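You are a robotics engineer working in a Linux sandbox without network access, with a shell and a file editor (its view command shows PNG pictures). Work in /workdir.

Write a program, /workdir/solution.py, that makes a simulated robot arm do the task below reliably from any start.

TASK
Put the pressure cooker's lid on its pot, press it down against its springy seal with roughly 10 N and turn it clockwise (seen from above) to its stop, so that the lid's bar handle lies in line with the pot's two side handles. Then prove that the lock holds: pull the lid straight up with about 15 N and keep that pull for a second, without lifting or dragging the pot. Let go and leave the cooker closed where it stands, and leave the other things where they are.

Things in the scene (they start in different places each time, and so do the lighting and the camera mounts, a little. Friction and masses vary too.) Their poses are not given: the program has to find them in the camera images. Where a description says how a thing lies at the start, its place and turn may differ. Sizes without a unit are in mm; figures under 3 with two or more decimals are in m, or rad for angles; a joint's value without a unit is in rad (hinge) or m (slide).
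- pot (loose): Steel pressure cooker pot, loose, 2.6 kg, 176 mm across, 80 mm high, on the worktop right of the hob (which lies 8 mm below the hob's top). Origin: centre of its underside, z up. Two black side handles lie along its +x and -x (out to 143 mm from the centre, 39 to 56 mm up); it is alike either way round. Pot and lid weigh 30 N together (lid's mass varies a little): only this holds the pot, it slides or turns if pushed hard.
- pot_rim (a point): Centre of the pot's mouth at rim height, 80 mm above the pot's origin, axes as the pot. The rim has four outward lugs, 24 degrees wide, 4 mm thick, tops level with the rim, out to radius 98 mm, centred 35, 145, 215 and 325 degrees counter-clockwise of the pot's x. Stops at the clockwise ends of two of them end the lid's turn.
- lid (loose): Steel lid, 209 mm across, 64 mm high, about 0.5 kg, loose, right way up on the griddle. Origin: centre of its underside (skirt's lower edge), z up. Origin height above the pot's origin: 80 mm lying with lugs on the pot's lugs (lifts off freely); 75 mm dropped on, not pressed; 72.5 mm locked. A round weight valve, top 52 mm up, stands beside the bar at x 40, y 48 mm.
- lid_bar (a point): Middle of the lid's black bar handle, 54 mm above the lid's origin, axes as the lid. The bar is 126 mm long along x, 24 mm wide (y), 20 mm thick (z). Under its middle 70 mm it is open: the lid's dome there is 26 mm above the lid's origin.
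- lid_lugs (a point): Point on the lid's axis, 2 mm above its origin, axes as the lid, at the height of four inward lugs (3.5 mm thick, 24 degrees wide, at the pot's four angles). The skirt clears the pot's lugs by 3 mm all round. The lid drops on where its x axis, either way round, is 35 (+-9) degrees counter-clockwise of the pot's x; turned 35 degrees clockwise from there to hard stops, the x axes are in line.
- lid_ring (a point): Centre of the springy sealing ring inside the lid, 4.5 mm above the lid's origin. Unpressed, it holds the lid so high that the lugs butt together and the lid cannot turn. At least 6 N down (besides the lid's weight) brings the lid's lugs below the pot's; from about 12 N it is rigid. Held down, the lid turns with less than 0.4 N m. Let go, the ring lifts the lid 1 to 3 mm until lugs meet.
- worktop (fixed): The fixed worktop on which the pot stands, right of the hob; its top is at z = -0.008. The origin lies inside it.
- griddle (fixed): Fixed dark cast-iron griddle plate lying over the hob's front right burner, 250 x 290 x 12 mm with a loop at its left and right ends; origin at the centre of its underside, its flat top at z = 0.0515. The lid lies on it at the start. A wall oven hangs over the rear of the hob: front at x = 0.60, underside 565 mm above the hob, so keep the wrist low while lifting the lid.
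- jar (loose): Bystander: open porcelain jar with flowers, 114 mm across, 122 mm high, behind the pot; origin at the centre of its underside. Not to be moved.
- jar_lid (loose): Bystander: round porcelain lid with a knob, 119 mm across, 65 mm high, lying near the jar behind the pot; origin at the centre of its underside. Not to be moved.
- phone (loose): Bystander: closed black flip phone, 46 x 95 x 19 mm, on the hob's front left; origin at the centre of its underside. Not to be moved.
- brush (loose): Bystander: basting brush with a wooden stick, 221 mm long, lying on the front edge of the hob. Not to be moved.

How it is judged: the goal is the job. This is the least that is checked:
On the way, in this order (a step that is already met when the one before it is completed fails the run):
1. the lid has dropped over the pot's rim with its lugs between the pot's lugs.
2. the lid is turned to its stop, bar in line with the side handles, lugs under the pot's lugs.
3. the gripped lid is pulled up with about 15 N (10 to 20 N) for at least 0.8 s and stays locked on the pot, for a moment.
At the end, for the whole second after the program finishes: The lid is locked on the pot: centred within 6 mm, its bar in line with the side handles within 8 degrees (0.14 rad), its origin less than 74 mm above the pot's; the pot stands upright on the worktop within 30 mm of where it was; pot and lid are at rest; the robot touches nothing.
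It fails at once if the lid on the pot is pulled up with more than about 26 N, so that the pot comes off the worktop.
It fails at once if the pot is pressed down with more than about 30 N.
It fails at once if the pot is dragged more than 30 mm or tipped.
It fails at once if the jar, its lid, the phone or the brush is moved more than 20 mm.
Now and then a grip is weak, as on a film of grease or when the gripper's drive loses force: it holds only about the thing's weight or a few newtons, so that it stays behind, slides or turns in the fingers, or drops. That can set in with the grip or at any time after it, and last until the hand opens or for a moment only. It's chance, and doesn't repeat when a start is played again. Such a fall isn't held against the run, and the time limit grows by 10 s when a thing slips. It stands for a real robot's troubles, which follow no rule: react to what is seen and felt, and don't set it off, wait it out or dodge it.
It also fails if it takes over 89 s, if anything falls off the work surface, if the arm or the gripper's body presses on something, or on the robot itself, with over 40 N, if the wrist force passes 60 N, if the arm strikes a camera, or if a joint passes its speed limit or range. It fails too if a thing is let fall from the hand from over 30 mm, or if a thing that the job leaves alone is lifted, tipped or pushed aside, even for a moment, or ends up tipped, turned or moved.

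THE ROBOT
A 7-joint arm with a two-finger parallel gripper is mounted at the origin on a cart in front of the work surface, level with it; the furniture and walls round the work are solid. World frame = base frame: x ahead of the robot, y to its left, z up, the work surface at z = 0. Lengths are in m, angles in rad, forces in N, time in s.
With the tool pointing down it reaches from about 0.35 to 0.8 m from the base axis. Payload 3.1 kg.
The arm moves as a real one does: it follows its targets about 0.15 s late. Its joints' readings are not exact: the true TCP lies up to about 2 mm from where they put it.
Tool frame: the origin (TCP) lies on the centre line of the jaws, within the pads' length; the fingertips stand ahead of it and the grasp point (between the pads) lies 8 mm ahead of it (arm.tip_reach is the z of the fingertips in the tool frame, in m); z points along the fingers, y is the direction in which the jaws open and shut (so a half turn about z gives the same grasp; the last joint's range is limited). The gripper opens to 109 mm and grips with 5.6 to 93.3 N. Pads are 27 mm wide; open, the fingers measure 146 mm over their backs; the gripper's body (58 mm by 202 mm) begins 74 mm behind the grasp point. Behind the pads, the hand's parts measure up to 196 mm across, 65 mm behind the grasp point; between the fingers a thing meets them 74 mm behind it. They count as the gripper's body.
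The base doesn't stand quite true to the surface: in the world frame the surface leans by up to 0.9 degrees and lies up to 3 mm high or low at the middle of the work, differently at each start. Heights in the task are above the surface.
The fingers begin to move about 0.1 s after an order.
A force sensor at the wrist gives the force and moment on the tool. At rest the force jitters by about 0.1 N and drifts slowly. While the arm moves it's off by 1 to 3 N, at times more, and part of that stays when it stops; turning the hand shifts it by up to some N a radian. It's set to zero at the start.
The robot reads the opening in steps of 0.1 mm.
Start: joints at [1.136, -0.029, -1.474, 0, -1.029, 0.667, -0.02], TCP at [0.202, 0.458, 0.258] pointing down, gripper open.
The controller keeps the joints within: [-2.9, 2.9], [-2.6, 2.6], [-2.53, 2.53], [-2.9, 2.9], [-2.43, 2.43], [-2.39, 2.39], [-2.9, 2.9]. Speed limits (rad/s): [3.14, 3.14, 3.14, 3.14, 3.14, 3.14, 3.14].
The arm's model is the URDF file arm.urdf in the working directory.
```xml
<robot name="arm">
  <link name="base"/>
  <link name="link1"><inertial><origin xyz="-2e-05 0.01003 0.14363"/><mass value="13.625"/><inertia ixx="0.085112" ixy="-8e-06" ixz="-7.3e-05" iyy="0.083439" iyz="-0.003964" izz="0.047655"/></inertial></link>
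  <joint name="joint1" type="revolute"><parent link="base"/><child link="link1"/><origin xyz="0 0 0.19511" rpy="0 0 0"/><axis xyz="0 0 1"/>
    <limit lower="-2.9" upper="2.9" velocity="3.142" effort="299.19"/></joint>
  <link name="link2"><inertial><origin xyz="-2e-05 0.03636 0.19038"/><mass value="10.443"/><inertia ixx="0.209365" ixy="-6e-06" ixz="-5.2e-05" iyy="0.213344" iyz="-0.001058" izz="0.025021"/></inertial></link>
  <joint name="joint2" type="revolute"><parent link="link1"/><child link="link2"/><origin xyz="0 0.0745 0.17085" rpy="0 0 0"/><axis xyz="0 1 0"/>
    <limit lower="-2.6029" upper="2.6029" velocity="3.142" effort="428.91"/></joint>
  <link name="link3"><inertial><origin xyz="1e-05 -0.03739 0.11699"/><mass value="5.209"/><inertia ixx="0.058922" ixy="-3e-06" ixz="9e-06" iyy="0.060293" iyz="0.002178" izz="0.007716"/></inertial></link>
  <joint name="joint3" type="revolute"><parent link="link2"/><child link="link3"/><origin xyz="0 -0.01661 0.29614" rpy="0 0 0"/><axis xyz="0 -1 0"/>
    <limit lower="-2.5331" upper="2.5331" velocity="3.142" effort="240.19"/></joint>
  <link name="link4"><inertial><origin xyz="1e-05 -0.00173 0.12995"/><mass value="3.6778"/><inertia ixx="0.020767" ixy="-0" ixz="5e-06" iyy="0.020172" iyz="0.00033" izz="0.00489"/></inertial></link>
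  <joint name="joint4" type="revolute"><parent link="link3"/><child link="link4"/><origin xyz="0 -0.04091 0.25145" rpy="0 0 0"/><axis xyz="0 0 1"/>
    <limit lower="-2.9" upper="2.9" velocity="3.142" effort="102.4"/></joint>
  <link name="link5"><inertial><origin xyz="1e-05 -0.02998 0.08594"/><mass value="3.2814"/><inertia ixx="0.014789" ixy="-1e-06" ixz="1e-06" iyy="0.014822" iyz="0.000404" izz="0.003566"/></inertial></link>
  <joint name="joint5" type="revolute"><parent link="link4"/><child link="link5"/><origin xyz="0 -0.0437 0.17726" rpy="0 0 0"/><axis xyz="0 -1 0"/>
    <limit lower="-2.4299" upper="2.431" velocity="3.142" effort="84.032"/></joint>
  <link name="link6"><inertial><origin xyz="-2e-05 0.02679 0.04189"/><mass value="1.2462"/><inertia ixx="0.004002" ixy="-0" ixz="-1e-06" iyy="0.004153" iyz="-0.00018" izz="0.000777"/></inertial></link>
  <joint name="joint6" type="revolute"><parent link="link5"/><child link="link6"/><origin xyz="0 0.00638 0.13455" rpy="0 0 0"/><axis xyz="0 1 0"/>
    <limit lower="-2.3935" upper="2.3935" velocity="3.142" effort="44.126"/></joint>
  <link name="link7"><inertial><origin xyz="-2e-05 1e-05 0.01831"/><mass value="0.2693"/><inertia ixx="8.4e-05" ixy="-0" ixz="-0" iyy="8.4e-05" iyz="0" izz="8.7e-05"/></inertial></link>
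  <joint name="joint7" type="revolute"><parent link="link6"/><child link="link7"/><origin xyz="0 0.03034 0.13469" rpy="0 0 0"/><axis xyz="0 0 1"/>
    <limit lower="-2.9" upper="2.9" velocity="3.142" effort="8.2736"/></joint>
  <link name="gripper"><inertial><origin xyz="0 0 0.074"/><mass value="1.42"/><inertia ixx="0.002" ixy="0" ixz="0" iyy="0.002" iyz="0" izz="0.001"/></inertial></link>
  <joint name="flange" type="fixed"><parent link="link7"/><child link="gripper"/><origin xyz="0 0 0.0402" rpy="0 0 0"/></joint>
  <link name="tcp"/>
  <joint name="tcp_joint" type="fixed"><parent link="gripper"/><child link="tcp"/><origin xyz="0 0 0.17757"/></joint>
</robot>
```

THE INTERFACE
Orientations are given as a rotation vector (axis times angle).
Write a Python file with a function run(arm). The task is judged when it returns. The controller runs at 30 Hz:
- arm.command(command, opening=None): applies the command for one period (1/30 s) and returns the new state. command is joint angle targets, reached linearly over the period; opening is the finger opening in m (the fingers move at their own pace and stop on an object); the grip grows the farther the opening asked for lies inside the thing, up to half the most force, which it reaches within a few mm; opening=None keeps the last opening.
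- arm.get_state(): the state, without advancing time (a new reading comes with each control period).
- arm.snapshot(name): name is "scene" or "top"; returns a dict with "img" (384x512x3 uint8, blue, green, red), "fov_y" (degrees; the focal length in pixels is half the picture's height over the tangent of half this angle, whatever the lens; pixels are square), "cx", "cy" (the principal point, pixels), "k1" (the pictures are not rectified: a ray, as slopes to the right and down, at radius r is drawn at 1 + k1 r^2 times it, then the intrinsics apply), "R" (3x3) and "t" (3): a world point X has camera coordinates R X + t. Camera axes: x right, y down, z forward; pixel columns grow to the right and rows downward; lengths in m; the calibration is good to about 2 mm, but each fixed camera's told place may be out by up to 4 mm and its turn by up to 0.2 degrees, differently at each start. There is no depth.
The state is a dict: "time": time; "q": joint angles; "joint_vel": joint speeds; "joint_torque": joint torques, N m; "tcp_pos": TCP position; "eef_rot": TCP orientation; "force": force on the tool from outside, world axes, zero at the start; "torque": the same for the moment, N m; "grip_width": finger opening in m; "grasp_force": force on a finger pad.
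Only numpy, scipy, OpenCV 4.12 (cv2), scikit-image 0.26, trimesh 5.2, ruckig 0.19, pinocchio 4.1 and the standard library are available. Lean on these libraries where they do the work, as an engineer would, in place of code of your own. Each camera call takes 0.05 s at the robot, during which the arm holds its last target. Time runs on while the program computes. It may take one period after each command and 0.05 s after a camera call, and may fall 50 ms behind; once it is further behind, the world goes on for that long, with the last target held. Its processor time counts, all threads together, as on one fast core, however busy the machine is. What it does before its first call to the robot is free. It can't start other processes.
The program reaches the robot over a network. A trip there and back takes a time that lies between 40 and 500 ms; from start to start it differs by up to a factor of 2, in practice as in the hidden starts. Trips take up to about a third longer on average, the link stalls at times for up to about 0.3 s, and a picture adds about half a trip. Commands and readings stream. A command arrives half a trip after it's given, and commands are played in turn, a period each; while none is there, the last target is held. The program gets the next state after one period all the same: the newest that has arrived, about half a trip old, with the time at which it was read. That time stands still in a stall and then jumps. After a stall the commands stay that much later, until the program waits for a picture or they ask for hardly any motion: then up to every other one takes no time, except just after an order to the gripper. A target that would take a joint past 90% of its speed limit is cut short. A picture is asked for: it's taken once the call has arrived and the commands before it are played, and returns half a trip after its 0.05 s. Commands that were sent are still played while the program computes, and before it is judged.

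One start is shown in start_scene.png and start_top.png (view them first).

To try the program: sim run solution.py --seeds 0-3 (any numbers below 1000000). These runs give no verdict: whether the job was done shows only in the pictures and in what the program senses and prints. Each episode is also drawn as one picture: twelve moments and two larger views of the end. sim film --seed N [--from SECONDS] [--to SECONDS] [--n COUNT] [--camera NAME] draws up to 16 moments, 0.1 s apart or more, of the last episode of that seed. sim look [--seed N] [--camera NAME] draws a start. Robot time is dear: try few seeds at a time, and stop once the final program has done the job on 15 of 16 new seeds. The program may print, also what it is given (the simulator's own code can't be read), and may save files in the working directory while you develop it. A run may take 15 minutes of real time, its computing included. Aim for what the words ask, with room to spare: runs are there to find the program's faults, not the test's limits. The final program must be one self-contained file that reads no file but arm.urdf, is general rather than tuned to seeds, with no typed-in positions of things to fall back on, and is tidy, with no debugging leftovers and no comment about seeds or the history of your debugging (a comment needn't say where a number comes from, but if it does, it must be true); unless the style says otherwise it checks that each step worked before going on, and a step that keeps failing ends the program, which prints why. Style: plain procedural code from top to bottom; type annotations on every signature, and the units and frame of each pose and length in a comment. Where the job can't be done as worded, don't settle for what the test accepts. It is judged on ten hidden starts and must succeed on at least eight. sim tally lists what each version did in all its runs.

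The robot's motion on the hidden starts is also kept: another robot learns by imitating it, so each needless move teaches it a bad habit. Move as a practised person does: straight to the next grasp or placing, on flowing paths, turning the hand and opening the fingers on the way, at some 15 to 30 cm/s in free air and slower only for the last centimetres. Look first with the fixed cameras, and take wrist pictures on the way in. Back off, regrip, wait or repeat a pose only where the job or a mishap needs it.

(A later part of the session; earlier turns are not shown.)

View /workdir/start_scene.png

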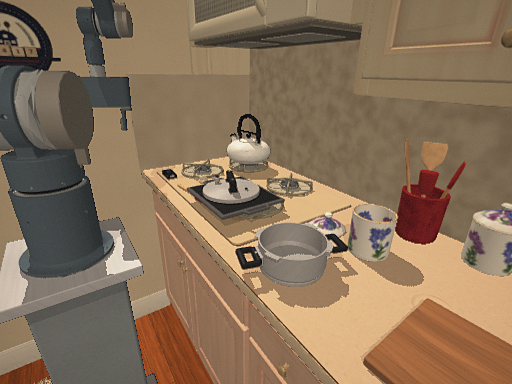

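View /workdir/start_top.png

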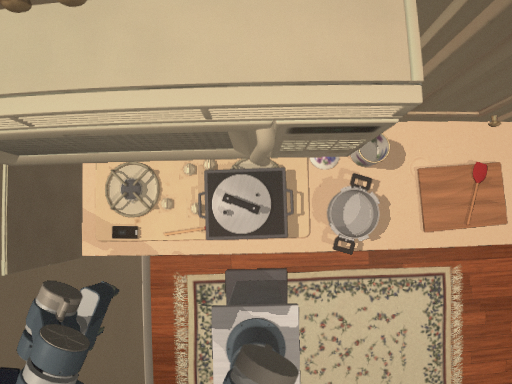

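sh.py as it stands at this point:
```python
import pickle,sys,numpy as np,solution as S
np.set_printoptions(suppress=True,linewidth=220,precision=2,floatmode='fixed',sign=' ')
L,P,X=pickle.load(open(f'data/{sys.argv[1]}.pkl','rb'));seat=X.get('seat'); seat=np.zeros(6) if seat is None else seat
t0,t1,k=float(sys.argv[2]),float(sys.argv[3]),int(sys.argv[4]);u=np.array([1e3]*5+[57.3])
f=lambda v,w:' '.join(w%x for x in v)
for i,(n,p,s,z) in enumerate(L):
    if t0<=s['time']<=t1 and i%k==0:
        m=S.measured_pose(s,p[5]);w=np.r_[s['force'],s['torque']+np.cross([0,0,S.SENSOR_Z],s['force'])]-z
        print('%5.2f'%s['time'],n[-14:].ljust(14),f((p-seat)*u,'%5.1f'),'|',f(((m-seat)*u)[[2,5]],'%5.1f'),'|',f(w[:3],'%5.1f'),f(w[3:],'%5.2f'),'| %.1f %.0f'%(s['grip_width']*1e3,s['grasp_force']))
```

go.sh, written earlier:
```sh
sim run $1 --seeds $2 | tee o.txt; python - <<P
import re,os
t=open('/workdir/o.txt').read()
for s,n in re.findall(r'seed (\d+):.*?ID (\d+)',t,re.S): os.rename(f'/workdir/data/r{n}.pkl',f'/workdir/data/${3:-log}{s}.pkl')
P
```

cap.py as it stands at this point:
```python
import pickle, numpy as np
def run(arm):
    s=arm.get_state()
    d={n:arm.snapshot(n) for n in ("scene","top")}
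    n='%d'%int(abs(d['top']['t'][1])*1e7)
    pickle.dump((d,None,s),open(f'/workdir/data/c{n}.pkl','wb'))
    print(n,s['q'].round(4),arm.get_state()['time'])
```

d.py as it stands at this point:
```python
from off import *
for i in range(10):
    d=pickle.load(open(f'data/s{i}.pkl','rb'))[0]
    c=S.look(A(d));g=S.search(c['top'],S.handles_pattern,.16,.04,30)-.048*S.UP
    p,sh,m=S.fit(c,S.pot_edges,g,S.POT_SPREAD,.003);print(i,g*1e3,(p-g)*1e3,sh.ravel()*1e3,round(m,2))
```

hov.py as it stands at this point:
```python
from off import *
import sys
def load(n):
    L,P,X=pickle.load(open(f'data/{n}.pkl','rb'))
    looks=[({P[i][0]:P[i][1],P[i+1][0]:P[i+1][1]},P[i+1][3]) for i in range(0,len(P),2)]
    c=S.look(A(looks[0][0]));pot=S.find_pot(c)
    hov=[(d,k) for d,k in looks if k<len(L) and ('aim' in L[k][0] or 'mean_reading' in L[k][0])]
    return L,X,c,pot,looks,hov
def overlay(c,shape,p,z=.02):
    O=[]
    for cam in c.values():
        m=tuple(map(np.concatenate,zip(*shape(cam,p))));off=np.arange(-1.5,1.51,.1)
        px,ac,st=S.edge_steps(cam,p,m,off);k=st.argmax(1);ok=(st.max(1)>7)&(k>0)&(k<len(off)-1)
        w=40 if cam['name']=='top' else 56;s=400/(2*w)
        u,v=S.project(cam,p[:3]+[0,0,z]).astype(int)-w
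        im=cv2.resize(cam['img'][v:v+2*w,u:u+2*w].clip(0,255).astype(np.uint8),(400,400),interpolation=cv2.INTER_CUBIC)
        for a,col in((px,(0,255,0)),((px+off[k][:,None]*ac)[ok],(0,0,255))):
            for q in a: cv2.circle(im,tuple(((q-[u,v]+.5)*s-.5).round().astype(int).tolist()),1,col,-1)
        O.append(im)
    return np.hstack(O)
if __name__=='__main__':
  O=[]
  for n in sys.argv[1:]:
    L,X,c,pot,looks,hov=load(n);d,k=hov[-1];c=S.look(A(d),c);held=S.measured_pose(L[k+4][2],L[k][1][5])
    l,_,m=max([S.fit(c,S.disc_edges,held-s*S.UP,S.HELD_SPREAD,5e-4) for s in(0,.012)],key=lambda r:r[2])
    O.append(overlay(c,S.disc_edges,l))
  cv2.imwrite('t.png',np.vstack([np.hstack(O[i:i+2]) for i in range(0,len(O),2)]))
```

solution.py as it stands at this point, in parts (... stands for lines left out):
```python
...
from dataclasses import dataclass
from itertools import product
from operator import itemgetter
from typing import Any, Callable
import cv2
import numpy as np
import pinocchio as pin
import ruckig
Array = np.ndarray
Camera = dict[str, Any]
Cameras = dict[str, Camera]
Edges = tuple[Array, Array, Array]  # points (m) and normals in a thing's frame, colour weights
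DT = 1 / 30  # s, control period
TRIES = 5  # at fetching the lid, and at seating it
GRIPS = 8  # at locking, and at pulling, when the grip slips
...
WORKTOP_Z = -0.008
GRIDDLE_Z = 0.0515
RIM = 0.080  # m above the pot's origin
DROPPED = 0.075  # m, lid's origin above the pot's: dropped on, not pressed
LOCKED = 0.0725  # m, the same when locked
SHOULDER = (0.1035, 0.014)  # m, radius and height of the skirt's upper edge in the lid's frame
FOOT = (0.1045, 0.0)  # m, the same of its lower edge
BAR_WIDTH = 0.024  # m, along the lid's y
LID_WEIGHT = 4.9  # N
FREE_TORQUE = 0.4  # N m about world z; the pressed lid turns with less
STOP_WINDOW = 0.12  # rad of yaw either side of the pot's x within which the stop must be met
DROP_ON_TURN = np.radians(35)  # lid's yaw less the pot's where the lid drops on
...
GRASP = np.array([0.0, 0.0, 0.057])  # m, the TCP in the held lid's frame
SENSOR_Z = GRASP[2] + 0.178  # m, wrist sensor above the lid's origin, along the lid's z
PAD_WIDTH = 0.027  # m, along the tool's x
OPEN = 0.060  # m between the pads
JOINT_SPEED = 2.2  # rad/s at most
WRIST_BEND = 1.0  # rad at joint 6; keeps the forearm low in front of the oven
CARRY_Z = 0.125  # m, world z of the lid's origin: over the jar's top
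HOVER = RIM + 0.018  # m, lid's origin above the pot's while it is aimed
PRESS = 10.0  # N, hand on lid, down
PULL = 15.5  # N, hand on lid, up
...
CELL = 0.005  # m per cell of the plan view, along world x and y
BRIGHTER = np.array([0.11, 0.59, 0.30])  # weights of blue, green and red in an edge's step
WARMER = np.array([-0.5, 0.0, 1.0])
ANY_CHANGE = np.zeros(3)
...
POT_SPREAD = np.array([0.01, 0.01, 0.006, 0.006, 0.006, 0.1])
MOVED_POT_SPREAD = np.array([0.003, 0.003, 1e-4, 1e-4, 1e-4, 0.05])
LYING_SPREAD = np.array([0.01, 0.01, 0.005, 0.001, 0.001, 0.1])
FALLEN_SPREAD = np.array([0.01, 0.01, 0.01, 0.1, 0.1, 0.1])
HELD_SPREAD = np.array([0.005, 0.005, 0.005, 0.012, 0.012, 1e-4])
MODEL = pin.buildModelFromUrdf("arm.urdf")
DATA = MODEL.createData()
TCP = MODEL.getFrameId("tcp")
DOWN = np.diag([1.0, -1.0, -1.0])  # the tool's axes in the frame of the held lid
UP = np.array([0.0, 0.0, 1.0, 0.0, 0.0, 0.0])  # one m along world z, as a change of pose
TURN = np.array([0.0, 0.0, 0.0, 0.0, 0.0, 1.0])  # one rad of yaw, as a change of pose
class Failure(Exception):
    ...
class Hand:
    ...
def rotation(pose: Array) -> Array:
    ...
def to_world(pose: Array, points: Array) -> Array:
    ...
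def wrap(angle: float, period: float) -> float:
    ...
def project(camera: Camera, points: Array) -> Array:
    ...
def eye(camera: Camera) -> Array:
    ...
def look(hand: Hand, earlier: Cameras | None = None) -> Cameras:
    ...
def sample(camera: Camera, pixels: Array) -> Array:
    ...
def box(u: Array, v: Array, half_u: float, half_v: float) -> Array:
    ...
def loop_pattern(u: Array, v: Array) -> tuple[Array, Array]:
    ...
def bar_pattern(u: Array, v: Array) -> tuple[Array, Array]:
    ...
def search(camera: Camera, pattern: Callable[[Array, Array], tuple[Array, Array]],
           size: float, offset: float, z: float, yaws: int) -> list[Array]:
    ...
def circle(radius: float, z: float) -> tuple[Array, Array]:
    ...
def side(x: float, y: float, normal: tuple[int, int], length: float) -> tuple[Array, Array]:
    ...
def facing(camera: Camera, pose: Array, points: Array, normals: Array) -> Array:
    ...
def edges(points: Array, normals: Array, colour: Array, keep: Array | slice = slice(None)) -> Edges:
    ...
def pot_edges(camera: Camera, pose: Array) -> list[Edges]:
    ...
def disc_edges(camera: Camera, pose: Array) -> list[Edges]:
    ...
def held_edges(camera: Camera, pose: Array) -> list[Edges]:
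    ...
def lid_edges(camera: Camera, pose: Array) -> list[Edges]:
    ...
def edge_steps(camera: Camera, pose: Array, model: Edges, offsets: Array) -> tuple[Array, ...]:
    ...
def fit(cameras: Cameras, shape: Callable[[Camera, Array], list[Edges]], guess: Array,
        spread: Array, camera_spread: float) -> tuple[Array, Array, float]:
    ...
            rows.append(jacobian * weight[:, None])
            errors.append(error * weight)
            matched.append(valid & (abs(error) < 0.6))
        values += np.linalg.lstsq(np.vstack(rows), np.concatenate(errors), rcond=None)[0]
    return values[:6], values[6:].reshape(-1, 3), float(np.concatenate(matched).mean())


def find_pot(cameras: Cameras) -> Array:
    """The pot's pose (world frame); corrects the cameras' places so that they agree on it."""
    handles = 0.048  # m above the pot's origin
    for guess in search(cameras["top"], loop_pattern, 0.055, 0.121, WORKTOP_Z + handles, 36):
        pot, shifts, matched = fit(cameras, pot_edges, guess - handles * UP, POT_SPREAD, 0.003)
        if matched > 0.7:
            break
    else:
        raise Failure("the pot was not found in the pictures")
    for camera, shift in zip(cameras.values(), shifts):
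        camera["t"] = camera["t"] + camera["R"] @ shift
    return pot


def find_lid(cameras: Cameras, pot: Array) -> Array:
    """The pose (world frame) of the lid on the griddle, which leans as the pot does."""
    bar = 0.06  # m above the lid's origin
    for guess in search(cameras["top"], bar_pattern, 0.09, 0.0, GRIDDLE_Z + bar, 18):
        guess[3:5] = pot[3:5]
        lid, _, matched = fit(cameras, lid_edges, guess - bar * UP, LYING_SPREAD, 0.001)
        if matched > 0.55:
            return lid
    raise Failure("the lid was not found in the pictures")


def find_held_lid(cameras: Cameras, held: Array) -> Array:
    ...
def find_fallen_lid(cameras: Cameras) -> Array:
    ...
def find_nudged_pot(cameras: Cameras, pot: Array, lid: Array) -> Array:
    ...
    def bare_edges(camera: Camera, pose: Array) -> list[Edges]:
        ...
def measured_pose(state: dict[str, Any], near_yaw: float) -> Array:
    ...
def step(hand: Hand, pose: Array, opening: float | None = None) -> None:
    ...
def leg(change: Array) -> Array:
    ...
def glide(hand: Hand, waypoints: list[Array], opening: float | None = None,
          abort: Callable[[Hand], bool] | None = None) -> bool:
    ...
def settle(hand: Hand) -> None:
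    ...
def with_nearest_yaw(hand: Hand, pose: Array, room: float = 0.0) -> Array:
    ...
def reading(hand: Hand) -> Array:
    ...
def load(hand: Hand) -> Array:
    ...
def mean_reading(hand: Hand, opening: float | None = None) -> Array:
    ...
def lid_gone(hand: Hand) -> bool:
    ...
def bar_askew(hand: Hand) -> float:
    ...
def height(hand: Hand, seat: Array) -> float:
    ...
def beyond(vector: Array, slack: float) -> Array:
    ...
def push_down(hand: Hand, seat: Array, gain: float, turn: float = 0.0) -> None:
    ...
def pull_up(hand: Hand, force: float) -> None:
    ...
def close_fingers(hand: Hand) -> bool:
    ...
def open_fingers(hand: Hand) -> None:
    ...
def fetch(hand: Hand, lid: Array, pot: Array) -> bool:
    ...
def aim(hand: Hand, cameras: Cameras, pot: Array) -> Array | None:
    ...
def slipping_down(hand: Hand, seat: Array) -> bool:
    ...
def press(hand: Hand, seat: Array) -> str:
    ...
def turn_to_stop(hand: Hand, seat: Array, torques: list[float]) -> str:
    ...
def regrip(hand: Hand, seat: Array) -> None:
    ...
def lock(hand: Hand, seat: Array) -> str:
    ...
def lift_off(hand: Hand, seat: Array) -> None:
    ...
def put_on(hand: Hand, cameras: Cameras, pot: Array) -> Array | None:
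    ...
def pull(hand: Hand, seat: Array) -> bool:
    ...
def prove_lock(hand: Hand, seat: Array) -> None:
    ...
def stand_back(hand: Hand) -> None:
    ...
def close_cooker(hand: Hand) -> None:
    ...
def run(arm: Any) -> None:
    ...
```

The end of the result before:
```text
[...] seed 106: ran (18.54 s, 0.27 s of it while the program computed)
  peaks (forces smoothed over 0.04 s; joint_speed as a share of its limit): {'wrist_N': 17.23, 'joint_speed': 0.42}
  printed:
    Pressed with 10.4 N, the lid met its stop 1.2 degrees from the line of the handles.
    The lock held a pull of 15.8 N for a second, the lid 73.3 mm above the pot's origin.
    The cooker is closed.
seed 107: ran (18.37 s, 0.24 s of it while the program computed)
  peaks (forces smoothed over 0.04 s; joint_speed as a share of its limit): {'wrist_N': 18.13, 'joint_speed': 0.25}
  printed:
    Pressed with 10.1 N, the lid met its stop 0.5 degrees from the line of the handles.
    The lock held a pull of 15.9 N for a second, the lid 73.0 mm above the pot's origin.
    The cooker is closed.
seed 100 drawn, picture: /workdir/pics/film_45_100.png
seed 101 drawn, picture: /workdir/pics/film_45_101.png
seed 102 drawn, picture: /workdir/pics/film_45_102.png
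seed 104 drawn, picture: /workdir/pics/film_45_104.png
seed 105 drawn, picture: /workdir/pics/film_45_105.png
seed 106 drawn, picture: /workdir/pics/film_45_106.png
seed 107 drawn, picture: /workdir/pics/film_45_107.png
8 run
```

```bash
cd /workdir; bash go.sh dev.py 100-101 | grep -v drawn; for r in 103 10-29; do sim run cap.py --seeds $r > o.txt; python - <<'E'
import re,os
t=open('/workdir/o.txt').read()
for s,n in re.findall(r'seed (\d+):.*?printed:\s+(\d+)',t,re.S): os.rename(f'/workdir/data/c{n}.pkl',f'/workdir/data/s{s}.pkl')
E
done
cat > d.py <<'E'
from hov import *
O=[]
for i in list(range(30))+[103]:
    d=pickle.load(open(f'data/s{i}.pkl','rb'))[0]
    c=S.look(A(d));G=S.search(c['top'],S.loop_pattern,.055,.121,.04,36)
    R=[S.fit(c,S.pot_edges,g-.048*S.UP,S.POT_SPREAD,.003) for g in G[:5]]
    try: pot=S.find_pot(c);lid=S.find_lid(c,pot);m=S.fit(c,S.lid_edges,lid,S.LYING_SPREAD,.001)[2]
    except S.Failure as e: lid=np.zeros(6);m=0
    print(i,R[0][0]*1e3,R[0][1].ravel()*1e3,[round(r[2],2) for r in R],lid[:3]*1e3,round(m,2))
cv2.imwrite('u.png',np.hstack([cv2.resize(d['top']['img'][130:280,180:420],None,fx=3,fy=3)[:450],cv2.resize(d['scene']['img'][160:310,160:400],None,fx=3,fy=3)]))
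E
python d.py; sed -i 's/S.fit(c,S.disc_edges,held-s.*$/S.fit(c,S.disc_edges,held,S.HELD_SPREAD,5e-4)]);l=S.find_held_lid(c,held);print(n,(l-held)*1e3)/; s/d,k=hov\[-1\]/d,k=hov[0]/; s/overlay(c,S.disc_edges,l)/overlay(c,S.held_edges,l)/' hov.py; python hov.py log100 log101
```

View /workdir/u.png

View /workdir/t.png

```text
seed 100: ran (20.7 s, 0.28 s of it while the program computed)
  peaks (forces smoothed over 0.04 s; joint_speed as a share of its limit): {'wrist_N': 19.05, 'joint_speed': 0.26}
  printed:
    Pressed with 10.3 N, the lid met its stop 0.5 degrees from the line of the handles.
    The lock held a pull of 15.5 N for a second, the lid 75.8 mm above the pot's origin.
    The cooker is closed.
    ID 5834323
seed 101: ran (19.32 s, 0.3 s of it while the program computed)
  peaks (forces smoothed over 0.04 s; joint_speed as a share of its limit): {'wrist_N': 17.37, 'joint_speed': 0.36}
  printed:
    Pressed with 9.9 N, the lid met its stop 0.4 degrees from the line of the handles.
    The lock held a pull of 16.1 N for a second, the lid 73.0 mm above the pot's origin.
    The cooker is closed.
    ID 5920405
2 run
0 [ 512.1 -430.7   -7.7    9.5    0.6 2510.3] [ 1.5  1.7 -1.1 -1.8 -1.8  1.2] [0.96, 0.08, 0.44, 0.09, 0.19] [514.6  63.4  57.1] 0.91
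1 [ 498.6 -425.    -9.3   -3.4    9.5  504. ] [-1.   3.  -2.   1.4 -3.5  1.7] [0.95, 0.94, 0.18, 0.96, 0.14] [505.6 -34.4  50.7] 0.86
2 [ 467.6 -420.   -13.1    6.2   -2.6 2426.9] [ 3.5  0.5 -1.1 -3.7 -0.5 -0.2] [0.89, 0.87, 0.25, 0.23, 0.24] [500.8  34.5  52.1] 0.86
3 [ 491.9 -441.5  -12.8    1.8   -6.   226.5] [ 1.3 -1.5 -0.2 -1.6  1.4 -1. ] [0.97, 0.97, 0.13, 0.14, 0.14] [507.6 -30.1  46.8] 0.86
4 [ 489.8 -434.3   -5.5   -3.4    8.4 2544. ] [-1.6  1.1 -2.2  1.6 -1.1  2.8] [0.96, 0.99, 0.28, 0.13, 0.15] [520.3   9.8  52.2] 0.85
5 [ 467.7 -344.7  -13.2    8.3    3.  3009.5] [-0.9  1.  -1.5  0.7 -1.5  0.2] [0.99, 0.25, 0.27, 0.23, 0.2] [487.1  20.4  49.8] 0.83
6 [ 495.9 -362.9   -5.4    1.5    7.9 2799.2] [ 0.3 -1.  -0.7 -0.2  1.1  1.4] [0.98, 0.22, 0.13, 0.15, 0.11] [522.2 -20.1  54.8] 0.86
7 [ 490.6 -401.   -12.9    6.2   -5.2 2664.9] [ 2.   0.6 -0.7 -2.4 -1.2 -0.5] [0.97, 0.97, 0.25, 0.31, 0.27] [515.9  20.2  52.5] 0.86
8 [ 492.1 -368.7   -7.4   -1.8    3.6  277.1] [-1.2  0.1  0.1  1.4 -0.   0.1] [0.97, 0.18, 0.19, 0.21, 0.3] [497.6   3.2  51.4] 0.91
9 [ 475.2 -333.3   -5.5   -0.3    8.1 3008. ] [ 2.9  0.5  0.7 -3.4 -0.3 -0.1] [0.98, 0.96, 0.22, 0.15, 0.09] [492.9 -21.9  53.5] 0.91
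10 [ 491.7 -348.8   -8.6    9.1    7.3 2539.4] [-0.6  0.  -3.2  0.7  0.1  3. ] [0.97, 0.96, 0.05, 0.98, 0.2] [505.1  37.4  53.1] 0.83
11 [ 480.9 -417.3  -11.6   -5.8    3.8 2439.1] [-0.2 -0.  -2.4  0.3 -0.2  1.5] [0.97, 0.2, 0.33, 0.23, 0.17] [514.6  36.2  47.7] 0.83
12 [ 474.4 -345.5   -8.4   -6.7   -8.9 2858.9] [-0.5  2.  -1.   0.4 -2.   0.9] [1.0, 1.0, 0.14, 0.12, 0.09] [521.9  32.3  48.6] 0.84
13 [ 463.7 -327.    -7.2    3.3    4.3 2922.9] [ 1.5  0.2  0.8 -1.7 -0.4 -0.6] [0.98, 0.97, 0.18, 0.22, 0.19] [490.9  40.5  53.1] 0.91
14 [ 445.3 -453.9   -5.9   -2.3   -3.1   76.9] [ 0.6  1.  -0.3 -0.5 -1.4  0.8] [0.99, 0.25, 0.19, 0.22, 0.2] [505.5  21.1  51.2] 0.83
15 [ 466.9 -396.4  -14.7    8.2   -2.6 2571. ] [ 0.1  3.2 -1.  -0.4 -3.8 -0.7] [0.98, 0.24, 0.99, 0.17, 0.1] [507.   36.9  50.4] 0.86
16 [ 511.1 -345.8   -4.3   -5.1    2.7 2747.9] [-1.1 -1.3  0.5  1.2  1.2  0.4] [0.95, 0.97, 0.16, 0.17, 0.19] [490.2  14.3  54. ] 0.87
17 [ 466.7 -364.5  -10.1    9.8    1.8 2965.2] [-1.1  1.6 -0.3  1.2 -1.5 -0.2] [0.96, 0.18, 0.16, 0.15, 0.11] [510.2 -38.9  52.8] 0.77
18 [ 487.9 -393.5  -10.7    0.6   -9.8 2885.2] [ 0.   3.5 -0.8 -0.2 -4.3  0.1] [0.94, 0.16, 0.15, 0.13, 0.11] [514.2 -21.   50.8] 0.85
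19 [ 501.4 -330.4  -13.4    5.1   -3.9 2360.1] [ 2.7  2.1 -0.9 -3.  -2.6 -0.4] [0.93, 0.18, 0.2, 0.26, 0.11] [495.6  58.2  48.6] 0.83
20 [ 445.4 -435.6   -1.9   -5.9   -2.2   12.7] [ 1.5  0.3  1.5 -1.5  0.1  0.1] [0.86, 0.14, 0.16, 0.17, 0.12] [510.6 -18.1  45.2] 0.73
21 [ 452.3 -450.3   -1.1    0.6    8.9  154.9] [ 0.9  1.3 -1.8 -1.2 -1.3  3.6] [0.98, 0.58, 0.24, 0.97, 0.16] [500.4  -4.7  57. ] 0.86
22 [ 461.1 -487.7   -8.3   -2.9    7.8  186.4] [ 0.5 -0.7  1.5 -0.8  0.5 -1.5] [0.97, 0.95, 0.19, 0.11, 0.14] [488.3  32.7  49.1] 0.93
23 [ 480.1 -472.1   -3.6   -6.    -3.5  422.8] [ 1.5  0.  -1.1 -1.5  0.2  2.2] [0.96, 0.95, 0.12, 0.16, 0.16] [502.6 -16.5  53.8] 0.86
24 [ 469.2 -385.2  -15.1    2.6   -3.9  241.4] [ 0.3  2.2 -0.7 -0.3 -2.6 -1.1] [0.98, 0.15, 0.12, 0.98, 0.12] [514.9  43.8  49. ] 0.84
25 [ 476.1 -513.2   -8.    -3.     7.9   19.6] [ 0.3  1.   0.2 -0.2 -0.8 -0.2] [0.93, 0.17, 0.26, 0.3, 0.12] [483.9 -30.5  51.3] 0.8
26 [ 480.2 -447.1  -10.9   -1.8    5.4  415.3] [-1.2 -0.3 -0.1  1.2  0.2 -0.6] [0.97, 0.97, 0.17, 0.2, 0.14] [510.8 -12.4  45.9] 0.82
27 [ 462.4 -340.8  -11.     2.9   -2.6   18. ] [ 2.  -1.6  0.  -2.3  1.5 -0.8] [0.98, 0.17, 0.15, 0.24, 0.17] [512.5  48.8  51.9] 0.82
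28 [ 491.7 -354.2   -8.6    0.3   -0.6  665.5] [ 1.2  1.7 -0.6 -1.  -2.   0.5] [0.97, 0.96, 0.21, 0.28, 0.22] [513.3  35.   52. ] 0.83
29 [ 451.3 -442.6   -5.   -10.2   -1.7 3022.7] [-2.2  1.1 -3.3  2.3 -1.3  4.1] [0.97, 0.97, 0.97, 0.11, 0.18] [483.7 -32.9  49.8] 0.89
103 [ 449.  -374.8   -8.6   -0.5   -0.4  149.1] [ 0.9 -2.9 -3.3 -1.   2.9  3.1] [0.62, 0.61, 0.16, 0.15, 0.14] [0. 0. 0.] 0
log100 [  3.7  -2.8   4.1  23.5 -12.8  -0. ]
log101 [ 0.   0.8  0.1 -6.2  1.5  0. ]
```

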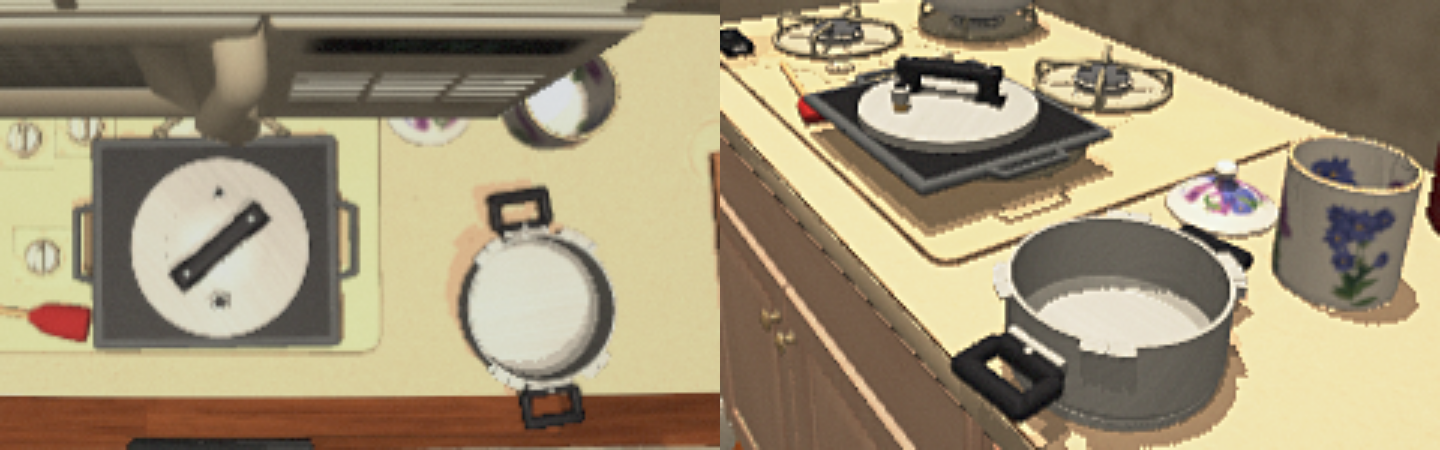

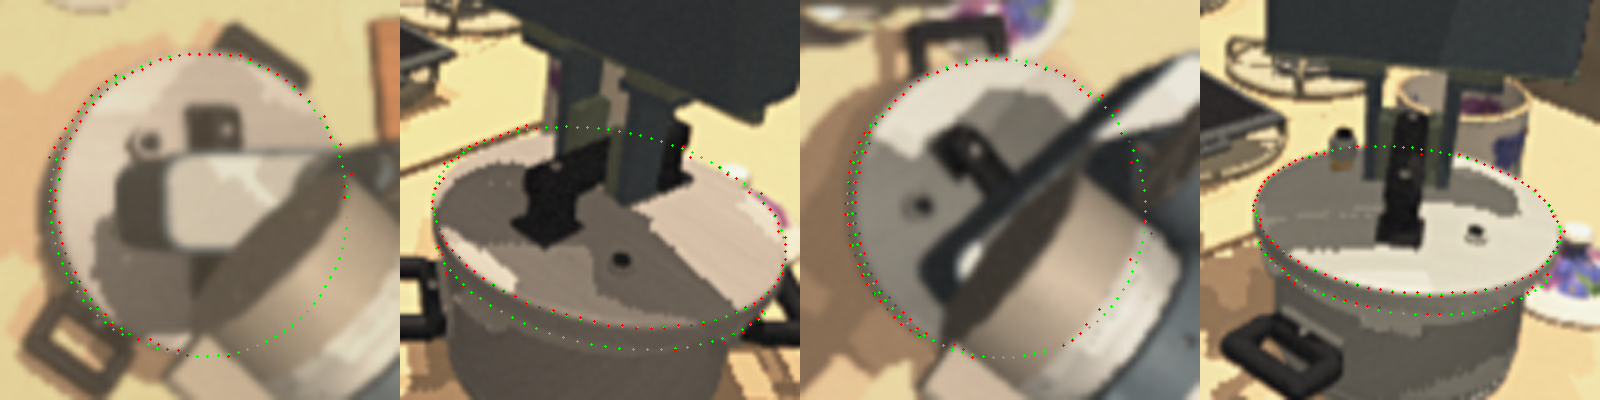

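```bash
cd /workdir; cat > d2.py <<'E'
from hov import *
O=[]
for i in('s103','s20','s2','log100','log101','s25'):
    d=pickle.load(open(f'data/{i}.pkl','rb'));d=d[0] if i[0]=='s' else {p[0]:p[1] for p in d[1][:2]}
    c=S.look(A(d));g=S.search(c['top'],S.loop_pattern,.055,.121,.04,36)[0]-.048*S.UP
    p,sh,m=S.fit(c,S.pot_edges,g,S.POT_SPREAD,.003);print(i,g*1e3,(p-g)*1e3,sh.ravel()*1e3,m)
    for cam,s in zip(c.values(),sh): cam['t']=cam['t']+cam['R']@s
    O.append(overlay(c,S.pot_edges,p,.06))
cv2.imwrite('t.png',np.vstack([np.hstack(O[i:i+2]) for i in range(0,len(O),2)]))
E
python d2.py
```

View /workdir/t.png

View /workdir/pics/film_45_101.png

```text
s103 [ 450.  -375.    -8.     0.     0.   174.5] [ -1.    0.2  -0.6  -0.5  -0.4 -25.5] [ 0.9 -2.9 -3.3 -1.   2.9  3.1] 0.6242774566473989
s20 [ 445. -440.   -8.    0.    0.    0.] [ 0.4  4.4  6.1 -5.9 -2.2 12.7] [ 1.5  0.3  1.5 -1.5  0.1  0.1] 0.8636363636363636
s2 [ 470.  -420.    -8.     0.     0.  2443.5] [ -2.4  -0.   -5.1   6.2  -2.6 -16.6] [ 3.5  0.5 -1.1 -3.7 -0.5 -0.2] 0.8888888888888888
log100 [ 495.  -455.    -8.     0.     0.  2530.7] [-0.4  0.2  1.8 -5.1 10.2 15. ] [-1.  -1.  -1.   0.9  1.   1.4] 1.0
log101 [ 530.  -380.    -8.     0.     0.    87.3] [ 0.6  0.7 -2.2 -6.5 -6.7 23.7] [ 0.7 -1.3 -0.2 -0.7  1.4 -0.3] 0.9828571428571429
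s25 [ 475. -515.   -8.    0.    0.    0.] [ 1.1  1.8 -0.  -3.   7.9 19.6] [ 0.3  1.   0.2 -0.2 -0.8 -0.2] 0.9318181818181818
```

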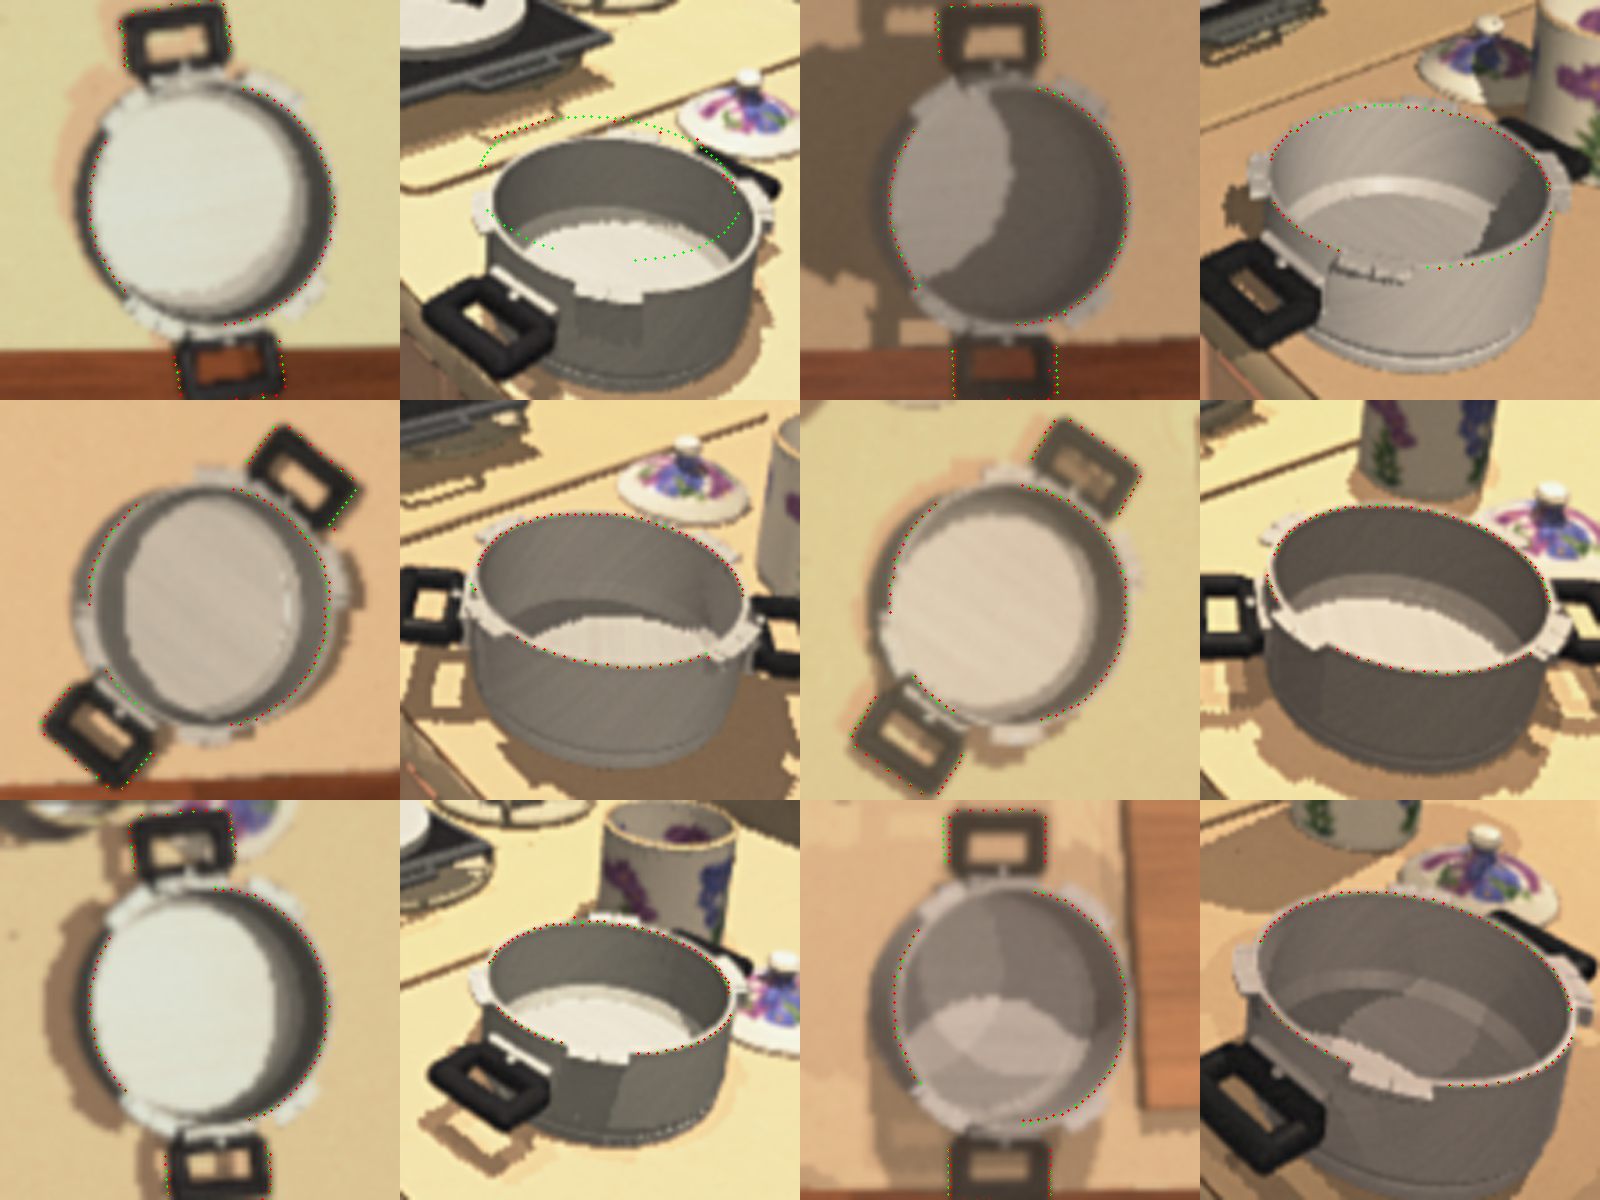

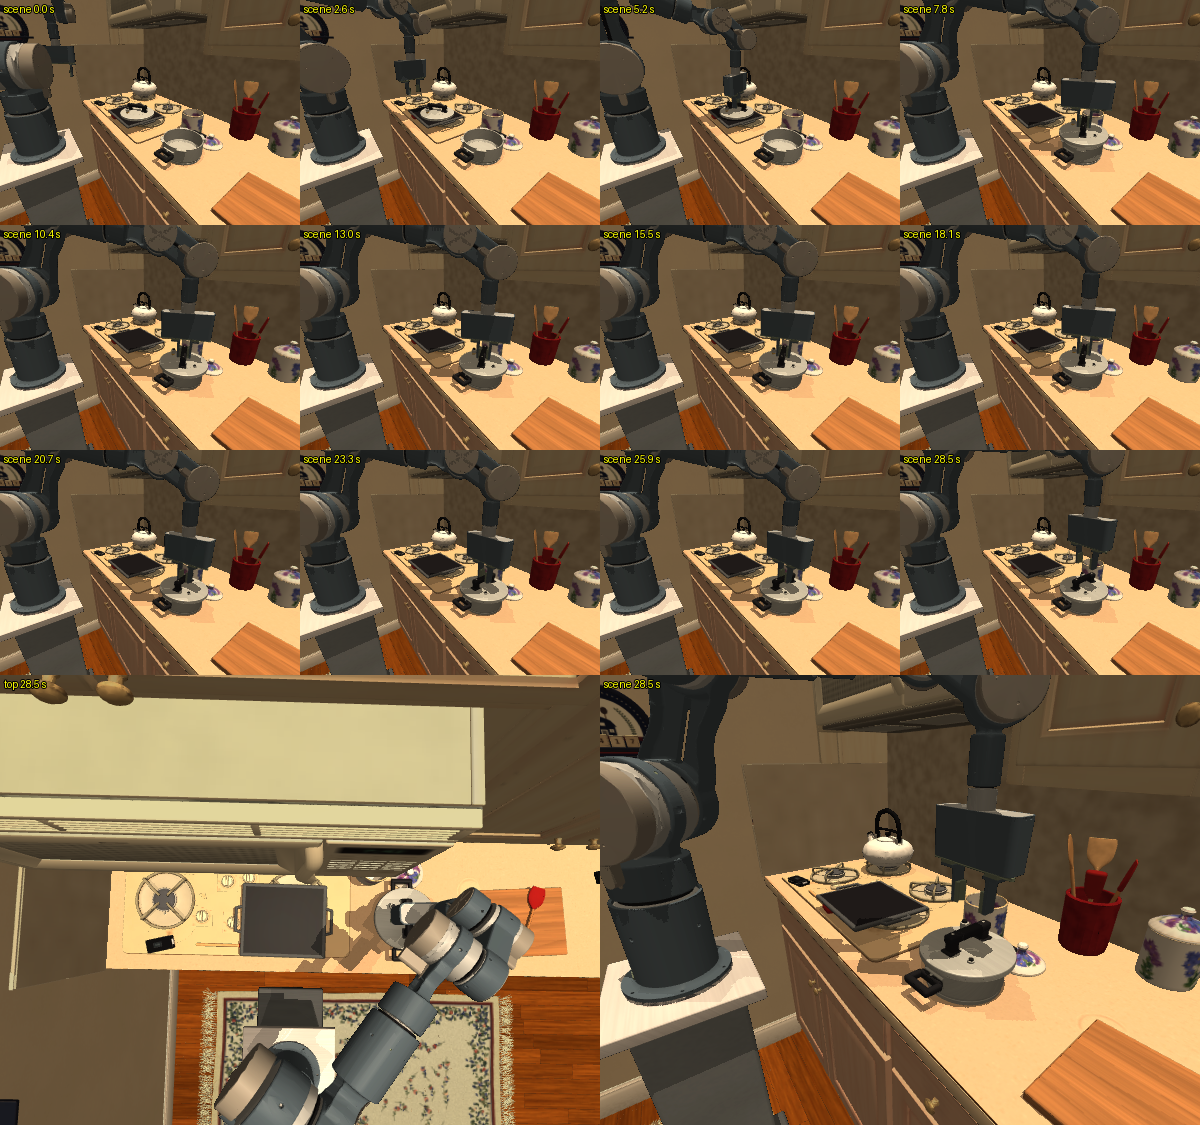

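```bash
cd /workdir; python - <<'E'
s=open('solution.py').read()
def cut(a,b,new):
    global s
    i=s.index(a);j=s.index(b,i);s=s[:i]+new+s[j:]
def rep(a,b):
    global s
    assert a in s,a
    s=s.replace(a,b)
cut('def find_pot','    for camera, shift in zip(cameras.values(), shifts)','''def fit_at_heights(cameras: Cameras, shape: Callable[[Camera, Array], list[Edges]], guess: Array,
                   spread: Array, camera_spread: float) -> tuple[Array, Array, float]:
    """The best of fits that start at several heights about a guess (world frame); see `fit`."""
    fits = [fit(cameras, shape, guess + rise * UP, spread, camera_spread)
            for rise in (0.0, -0.007, 0.007, -0.014, 0.014)]  # m along world z
    enough = max(matched for _, _, matched in fits) - 0.03
    return next(result for result in fits if result[2] >= enough)


def find_pot(cameras: Cameras) -> Array:
    """The pot's pose (world frame); corrects the cameras' places so that they agree on it."""
    handles = 0.048  # m above the pot's origin
    for seen in search(cameras["top"], loop_pattern, 0.055, 0.121, WORKTOP_Z + handles, 36):
        guess = seen - handles * UP
        pot, shifts, matched = fit_at_heights(cameras, pot_edges, guess, POT_SPREAD, 0.003)
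        if matched > 0.6:
            break
    else:
        raise Failure("the pot was not found in the pictures")
''')
rep("lid, _, matched = fit(cameras, lid_edges, guess - bar * UP, LYING_SPREAD, 0.001)\n        if matched > 0.55:","lid, _, matched = fit_at_heights(cameras, lid_edges, guess - bar * UP, LYING_SPREAD, 0.001)\n        if matched > 0.5:")
open('solution.py','w').write(s)
E
cat > d.py <<'E'
from hov import *
for i in list(range(30))+[103]:
    d=pickle.load(open(f'data/s{i}.pkl','rb'))[0]
    t=time.time();c=S.look(A(d));pot=S.find_pot(c);lid=S.find_lid(c,pot);t=time.time()-t
    print(i,pot*1e3,'%.2f'%S.fit(c,S.pot_edges,pot,S.POT_SPREAD,.001)[2],lid[:3]*1e3,'%.2f'%S.fit(c,S.lid_edges,lid,S.LYING_SPREAD,.001)[2],'dz %.1f'%(1e3*(lid[2]-pot[2]-.0595-pot[3]*(lid[1]-pot[1]))),'%.2f'%t)
E
python d.py; python sh.py log101 9 11.5 3 | cut -c1-125
```

```bash
cd /workdir; sed -i 's/    print(.walls.,out,/    devlib.X["centre"]=((out[0]-out[1])\/2,(out[2]-out[3])\/2);print("walls",[float(o) for o in out],/' probe.py; for r in 20 25 100-101 103; do bash go.sh probe.py $r pr | grep -v drawn; done
```

```text
0 [ 512.1 -430.7   -7.7    9.5    0.6 2510.3] 0.97 [514.6  63.4  57.1] 0.91 dz 0.6 0.38
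1 [ 498.6 -425.    -9.3   -3.4    9.5  504. ] 0.96 [505.6 -34.4  50.7] 0.86 dz 1.8 0.40
2 [ 467.6 -420.   -13.1    6.2   -2.6 2426.9] 0.87 [500.8  34.5  52.1] 0.86 dz 2.9 0.34
3 [ 491.9 -441.5  -12.8    1.8   -6.   226.5] 0.97 [507.6 -30.1  46.8] 0.86 dz -0.7 0.37
4 [ 489.8 -434.3   -5.5   -3.4    8.4 2544. ] 0.96 [520.3   9.8  52.2] 0.85 dz -0.3 0.41
5 [ 467.7 -344.7  -13.2    8.3    3.  3009.5] 0.99 [487.1  20.4  49.8] 0.83 dz 0.5 0.38
6 [ 495.9 -362.9   -5.4    1.5    7.9 2799.2] 0.98 [522.2 -20.1  54.8] 0.86 dz 0.2 0.37
7 [ 490.6 -401.   -12.9    6.2   -5.2 2664.9] 0.97 [515.9  20.2  52.5] 0.86 dz 3.3 0.37
8 [ 492.1 -368.7   -7.4   -1.8    3.6  277.1] 0.97 [497.6   3.2  51.4] 0.91 dz -0.1 0.38
9 [ 475.2 -333.3   -5.5   -0.3    8.1 3008. ] 0.97 [492.9 -21.9  53.5] 0.91 dz -0.4 0.40
10 [ 491.7 -348.8   -8.6    9.1    7.3 2539.4] 0.97 [505.1  37.4  53.1] 0.83 dz -1.2 0.40
11 [ 480.9 -417.3  -11.6   -5.8    3.8 2439.1] 0.97 [514.6  36.2  47.7] 0.83 dz 2.4 0.38
12 [ 474.4 -345.5   -8.4   -6.7   -8.9 2858.9] 1.00 [521.9  32.3  48.6] 0.84 dz 0.0 0.38
13 [ 463.7 -327.    -7.2    3.3    4.3 2922.9] 0.98 [490.9  40.5  53.1] 0.91 dz -0.4 0.38
14 [ 445.3 -453.9   -5.9   -2.3   -3.1   76.9] 0.99 [505.5  21.1  51.2] 0.83 dz -1.2 0.37
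15 [ 466.9 -396.4  -14.7    8.2   -2.6 2571. ] 0.99 [507.   36.9  50.4] 0.86 dz 2.0 0.35
16 [ 511.1 -345.8   -4.3   -5.1    2.7 2747.9] 0.97 [490.2  14.3  54. ] 0.87 dz 0.6 0.36
17 [ 466.7 -364.5  -10.1    9.8    1.8 2965.2] 0.96 [510.2 -38.9  52.8] 0.77 dz 0.2 0.35
18 [ 487.9 -393.5  -10.7    0.6   -9.8 2885.2] 0.94 [514.2 -21.   50.8] 0.85 dz 1.8 0.36
19 [ 501.4 -330.4  -13.4    5.1   -3.9 2360.1] 0.93 [495.6  58.2  48.6] 0.83 dz 0.6 0.34
20 [ 445.4 -435.6   -1.9   -5.9   -2.2   12.7] 0.87 [510.8 -17.7  54.3] 0.81 dz -0.7 0.36
21 [ 452.3 -450.3   -1.1    0.6    8.9  154.9] 0.98 [500.4  -4.7  57. ] 0.86 dz -1.7 0.35
22 [ 461.1 -487.7   -8.3   -2.9    7.8  186.4] 0.98 [488.3  32.7  49.1] 0.93 dz -0.5 0.42
23 [ 480.1 -472.1   -3.6   -6.    -3.5  422.8] 0.95 [502.6 -16.5  53.8] 0.86 dz 0.6 0.37
24 [ 469.2 -385.2  -15.1    2.6   -3.9  241.4] 0.98 [514.9  43.8  49. ] 0.84 dz 3.5 0.38
25 [ 476.1 -513.2   -8.    -3.     7.9   19.6] 0.93 [483.9 -30.5  51.3] 0.80 dz 1.3 0.39
26 [ 480.2 -447.1  -10.9   -1.8    5.4  415.3] 0.98 [510.8 -12.4  45.9] 0.82 dz -1.8 0.39
27 [ 462.4 -340.8  -11.     2.9   -2.6   18. ] 0.97 [512.5  48.8  51.9] 0.82 dz 2.3 0.41
28 [ 491.7 -354.2   -8.6    0.3   -0.6  665.5] 0.98 [513.3  35.   52. ] 0.83 dz 0.9 0.39
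29 [ 451.3 -442.6   -5.   -10.2   -1.7 3022.7] 0.97 [483.7 -32.9  49.8] 0.89 dz -0.6 0.36
103 [ 448.8 -384.1  -15.9    1.5   -5.5  150.6] 0.99 [519.4  -9.3  45.4] 0.88 dz 1.3 0.36
 9.13 ush_down<press  -0.0  -0.0  81.7   0.0  -0.0  35.0 |  83.5  35.0 |  -0.7   0.9  -6.1 -0.14 -0.07 -0.01 | 23.7 47
 9.23 ush_down<press  -0.0  -0.0  80.5  -0.1  -0.0  35.0 |  85.0  35.0 |   0.4  -0.0  -4.6 -0.05  0.02 -0.02 | 23.7 47
 9.34 ush_down<press  -0.0  -0.0  80.5  -0.1  -0.0  35.0 |  84.3  35.0 |   0.1   0.3  -5.7 -0.10 -0.04 -0.03 | 23.7 47
 9.44 ush_down<press  -0.0  -0.0  79.3  -0.1  -0.1  35.0 |  82.5  35.0 |  -0.5   0.1  -5.5 -0.03 -0.14 -0.02 | 23.7 47
 9.53 ush_down<press  -0.0  -0.0  78.1  -0.2  -0.1  35.0 |  81.5  35.0 |  -0.6   0.3  -5.2 -0.04 -0.11 -0.01 | 23.7 47
 9.63 ush_down<press  -0.0  -0.0  76.9  -0.2  -0.1  35.0 |  81.0  35.0 |  -0.3  -0.2  -4.6  0.05 -0.09  0.00 | 23.7 47
 9.73 ush_down<press  -0.0  -0.0  75.9  -0.2  -0.1  35.0 |  80.0  35.0 |   0.2   0.2  -4.8 -0.07  0.02 -0.00 | 23.7 47
 9.82 ush_down<press  -0.0  -0.0  74.8  -0.2  -0.1  35.0 |  78.7  35.0 |  -0.6  -0.0  -4.0  0.00 -0.15 -0.00 | 23.7 47
 9.94 ush_down<press  -0.0  -0.0  73.6  -0.2  -0.2  35.0 |  77.2  35.0 |  -0.0  -0.2  -4.6  0.02 -0.02 -0.00 | 23.7 47
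10.03 ush_down<press  -0.0  -0.0  72.5  -0.2  -0.2  35.0 |  76.4  35.0 |  -0.8  -0.1  -2.1  0.19 -0.20  0.03 | 23.7 47
10.14 ush_down<press  -0.0  -0.0  71.8   0.2  -0.5  35.0 |  76.1  35.0 |  -0.6   0.1  -0.5  0.28 -0.14  0.06 | 23.7 47
10.24 ush_down<press  -0.0  -0.0  71.1   0.8  -0.9  35.0 |  75.0  35.0 |  -0.6  -0.0   0.7  0.20 -0.17  0.03 | 23.7 47
10.33 ush_down<press  -0.0  -0.0  70.4   1.1  -1.2  35.0 |  74.1  35.0 |  -1.2   0.4   3.1  0.17 -0.22  0.02 | 23.7 47
10.43 ush_down<press  -0.0  -0.0  69.9   1.4  -1.5  35.0 |  73.3  35.0 |  -1.3   0.1   5.0  0.23 -0.22  0.03 | 23.7 47
10.53 ush_down<press  -0.0  -0.0  69.5   1.7  -1.9  35.0 |  72.6  35.0 |  -1.6   0.8   6.8  0.17 -0.25  0.04 | 23.7 47
10.64 ush_down<press  -0.0   0.0  69.3   1.9  -2.3  35.0 |  72.0  35.0 |  -1.8   1.4   7.9  0.10 -0.24  0.04 | 23.7 47
10.73 ush_down<press  -0.0   0.0  69.2   2.1  -2.6  35.0 |  71.7  35.0 |  -1.9   1.4   8.6  0.17 -0.18  0.03 | 23.7 47
10.83 n<turn_to_stop  -0.0   0.0  69.1   2.3  -2.8  34.5 |  71.4  35.0 |  -1.9   1.8   9.4  0.10 -0.11  0.05 | 23.8 47
10.93 n<turn_to_stop  -0.1   0.0  69.1   2.4  -3.0  33.4 |  71.2  35.0 |  -2.1   2.0   9.9  0.05 -0.14  0.04 | 23.8 47
11.04 n<turn_to_stop  -0.1   0.1  69.1   2.4  -3.1  31.6 |  71.0  35.0 |  -2.2   2.1  10.2  0.05 -0.12  0.04 | 23.8 47
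11.14 n<turn_to_stop  -0.1   0.1  69.1   2.5  -3.1  29.0 |  70.9  34.7 |  -1.6   1.3  10.6  0.14 -0.05  0.23 | 23.7 47
11.24 n<turn_to_stop  -0.1   0.1  69.1   2.6  -3.2  26.2 |  71.1  33.8 |  -1.2   0.2  10.2  0.29 -0.11  0.25 | 23.7 47
11.33 n<turn_to_stop  -0.1   0.1  69.2   3.0  -3.4  23.3 |  71.1  32.3 |  -1.0  -0.1  10.9  0.30 -0.09  0.26 | 23.7 47
11.41 n<turn_to_stop  -0.1   0.1  69.2   3.4  -3.5  20.4 |  71.1  30.7 |  -0.6   0.4  11.4  0.16 -0.03  0.26 | 23.7 47
```

```text
seed 20: ran (30.2 s, 0.42 s of it while the program computed)
  peaks (forces smoothed over 0.04 s; joint_speed as a share of its limit): {'wrist_N': 17.41, 'joint_speed': 0.26}
  printed:
    walls [3.9, 2.2, 4.3, 1.6] centre 0.8 1.3
    Pressed with 10.6 N, the lid met its stop -0.1 degrees from the line of the handles.
    The lock held a pull of 16.1 N for a second, the lid 72.1 mm above the pot's origin.
    The cooker is closed.
    ID 5791903
1 run
seed 25: ran (31.55 s, 0.41 s of it while the program computed)
  peaks (forces smoothed over 0.04 s; joint_speed as a share of its limit): {'wrist_N': 16.92, 'joint_speed': 0.38}
  printed:
    walls [4.5, 1.7, 3.4, 2.4] centre 1.4 0.5
    Pressed with 10.2 N, the lid met its stop -0.9 degrees from the line of the handles.
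    The lock held a pull of 15.9 N for a second, the lid 72.6 mm above the pot's origin.
    The cooker is closed.
    ID 5713717
1 run
seed 100: ran (31.03 s, 0.39 s of it while the program computed)
  peaks (forces smoothed over 0.04 s; joint_speed as a share of its limit): {'wrist_N': 17.78, 'joint_speed': 0.26}
  printed:
    walls [2.4, 3.7, 2.9, 3.9] centre -0.7 -0.5
    Pressed with 10.1 N, the lid met its stop 0.5 degrees from the line of the handles.
    The lock held a pull of 16.2 N for a second, the lid 75.5 mm above the pot's origin.
    The cooker is closed.
    ID 5834323
seed 101: ran (29.05 s, 0.38 s of it while the program computed)
  peaks (forces smoothed over 0.04 s; joint_speed as a share of its limit): {'wrist_N': 16.72, 'joint_speed': 0.36}
  printed:
    walls [2.8, 3.4, 3.2, 2.7] centre -0.3 0.2
    Pressed with 9.7 N, the lid met its stop 0.9 degrees from the line of the handles.
    The lock held a pull of 16.0 N for a second, the lid 73.0 mm above the pot's origin.
    The cooker is closed.
    ID 5920405
2 run
seed 103: ran (30.31 s, 0.38 s of it while the program computed)
  peaks (forces smoothed over 0.04 s; joint_speed as a share of its limit): {'wrist_N': 16.39, 'joint_speed': 0.56}
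  printed:
    walls [3.3, 2.9, 1.7, 4.1] centre 0.2 -1.2
    Pressed with 10.1 N, the lid met its stop -0.2 degrees from the line of the handles.
    The lock held a pull of 16.2 N for a second, the lid 72.9 mm above the pot's origin.
    The cooker is closed.
    ID 5972062
1 run
```

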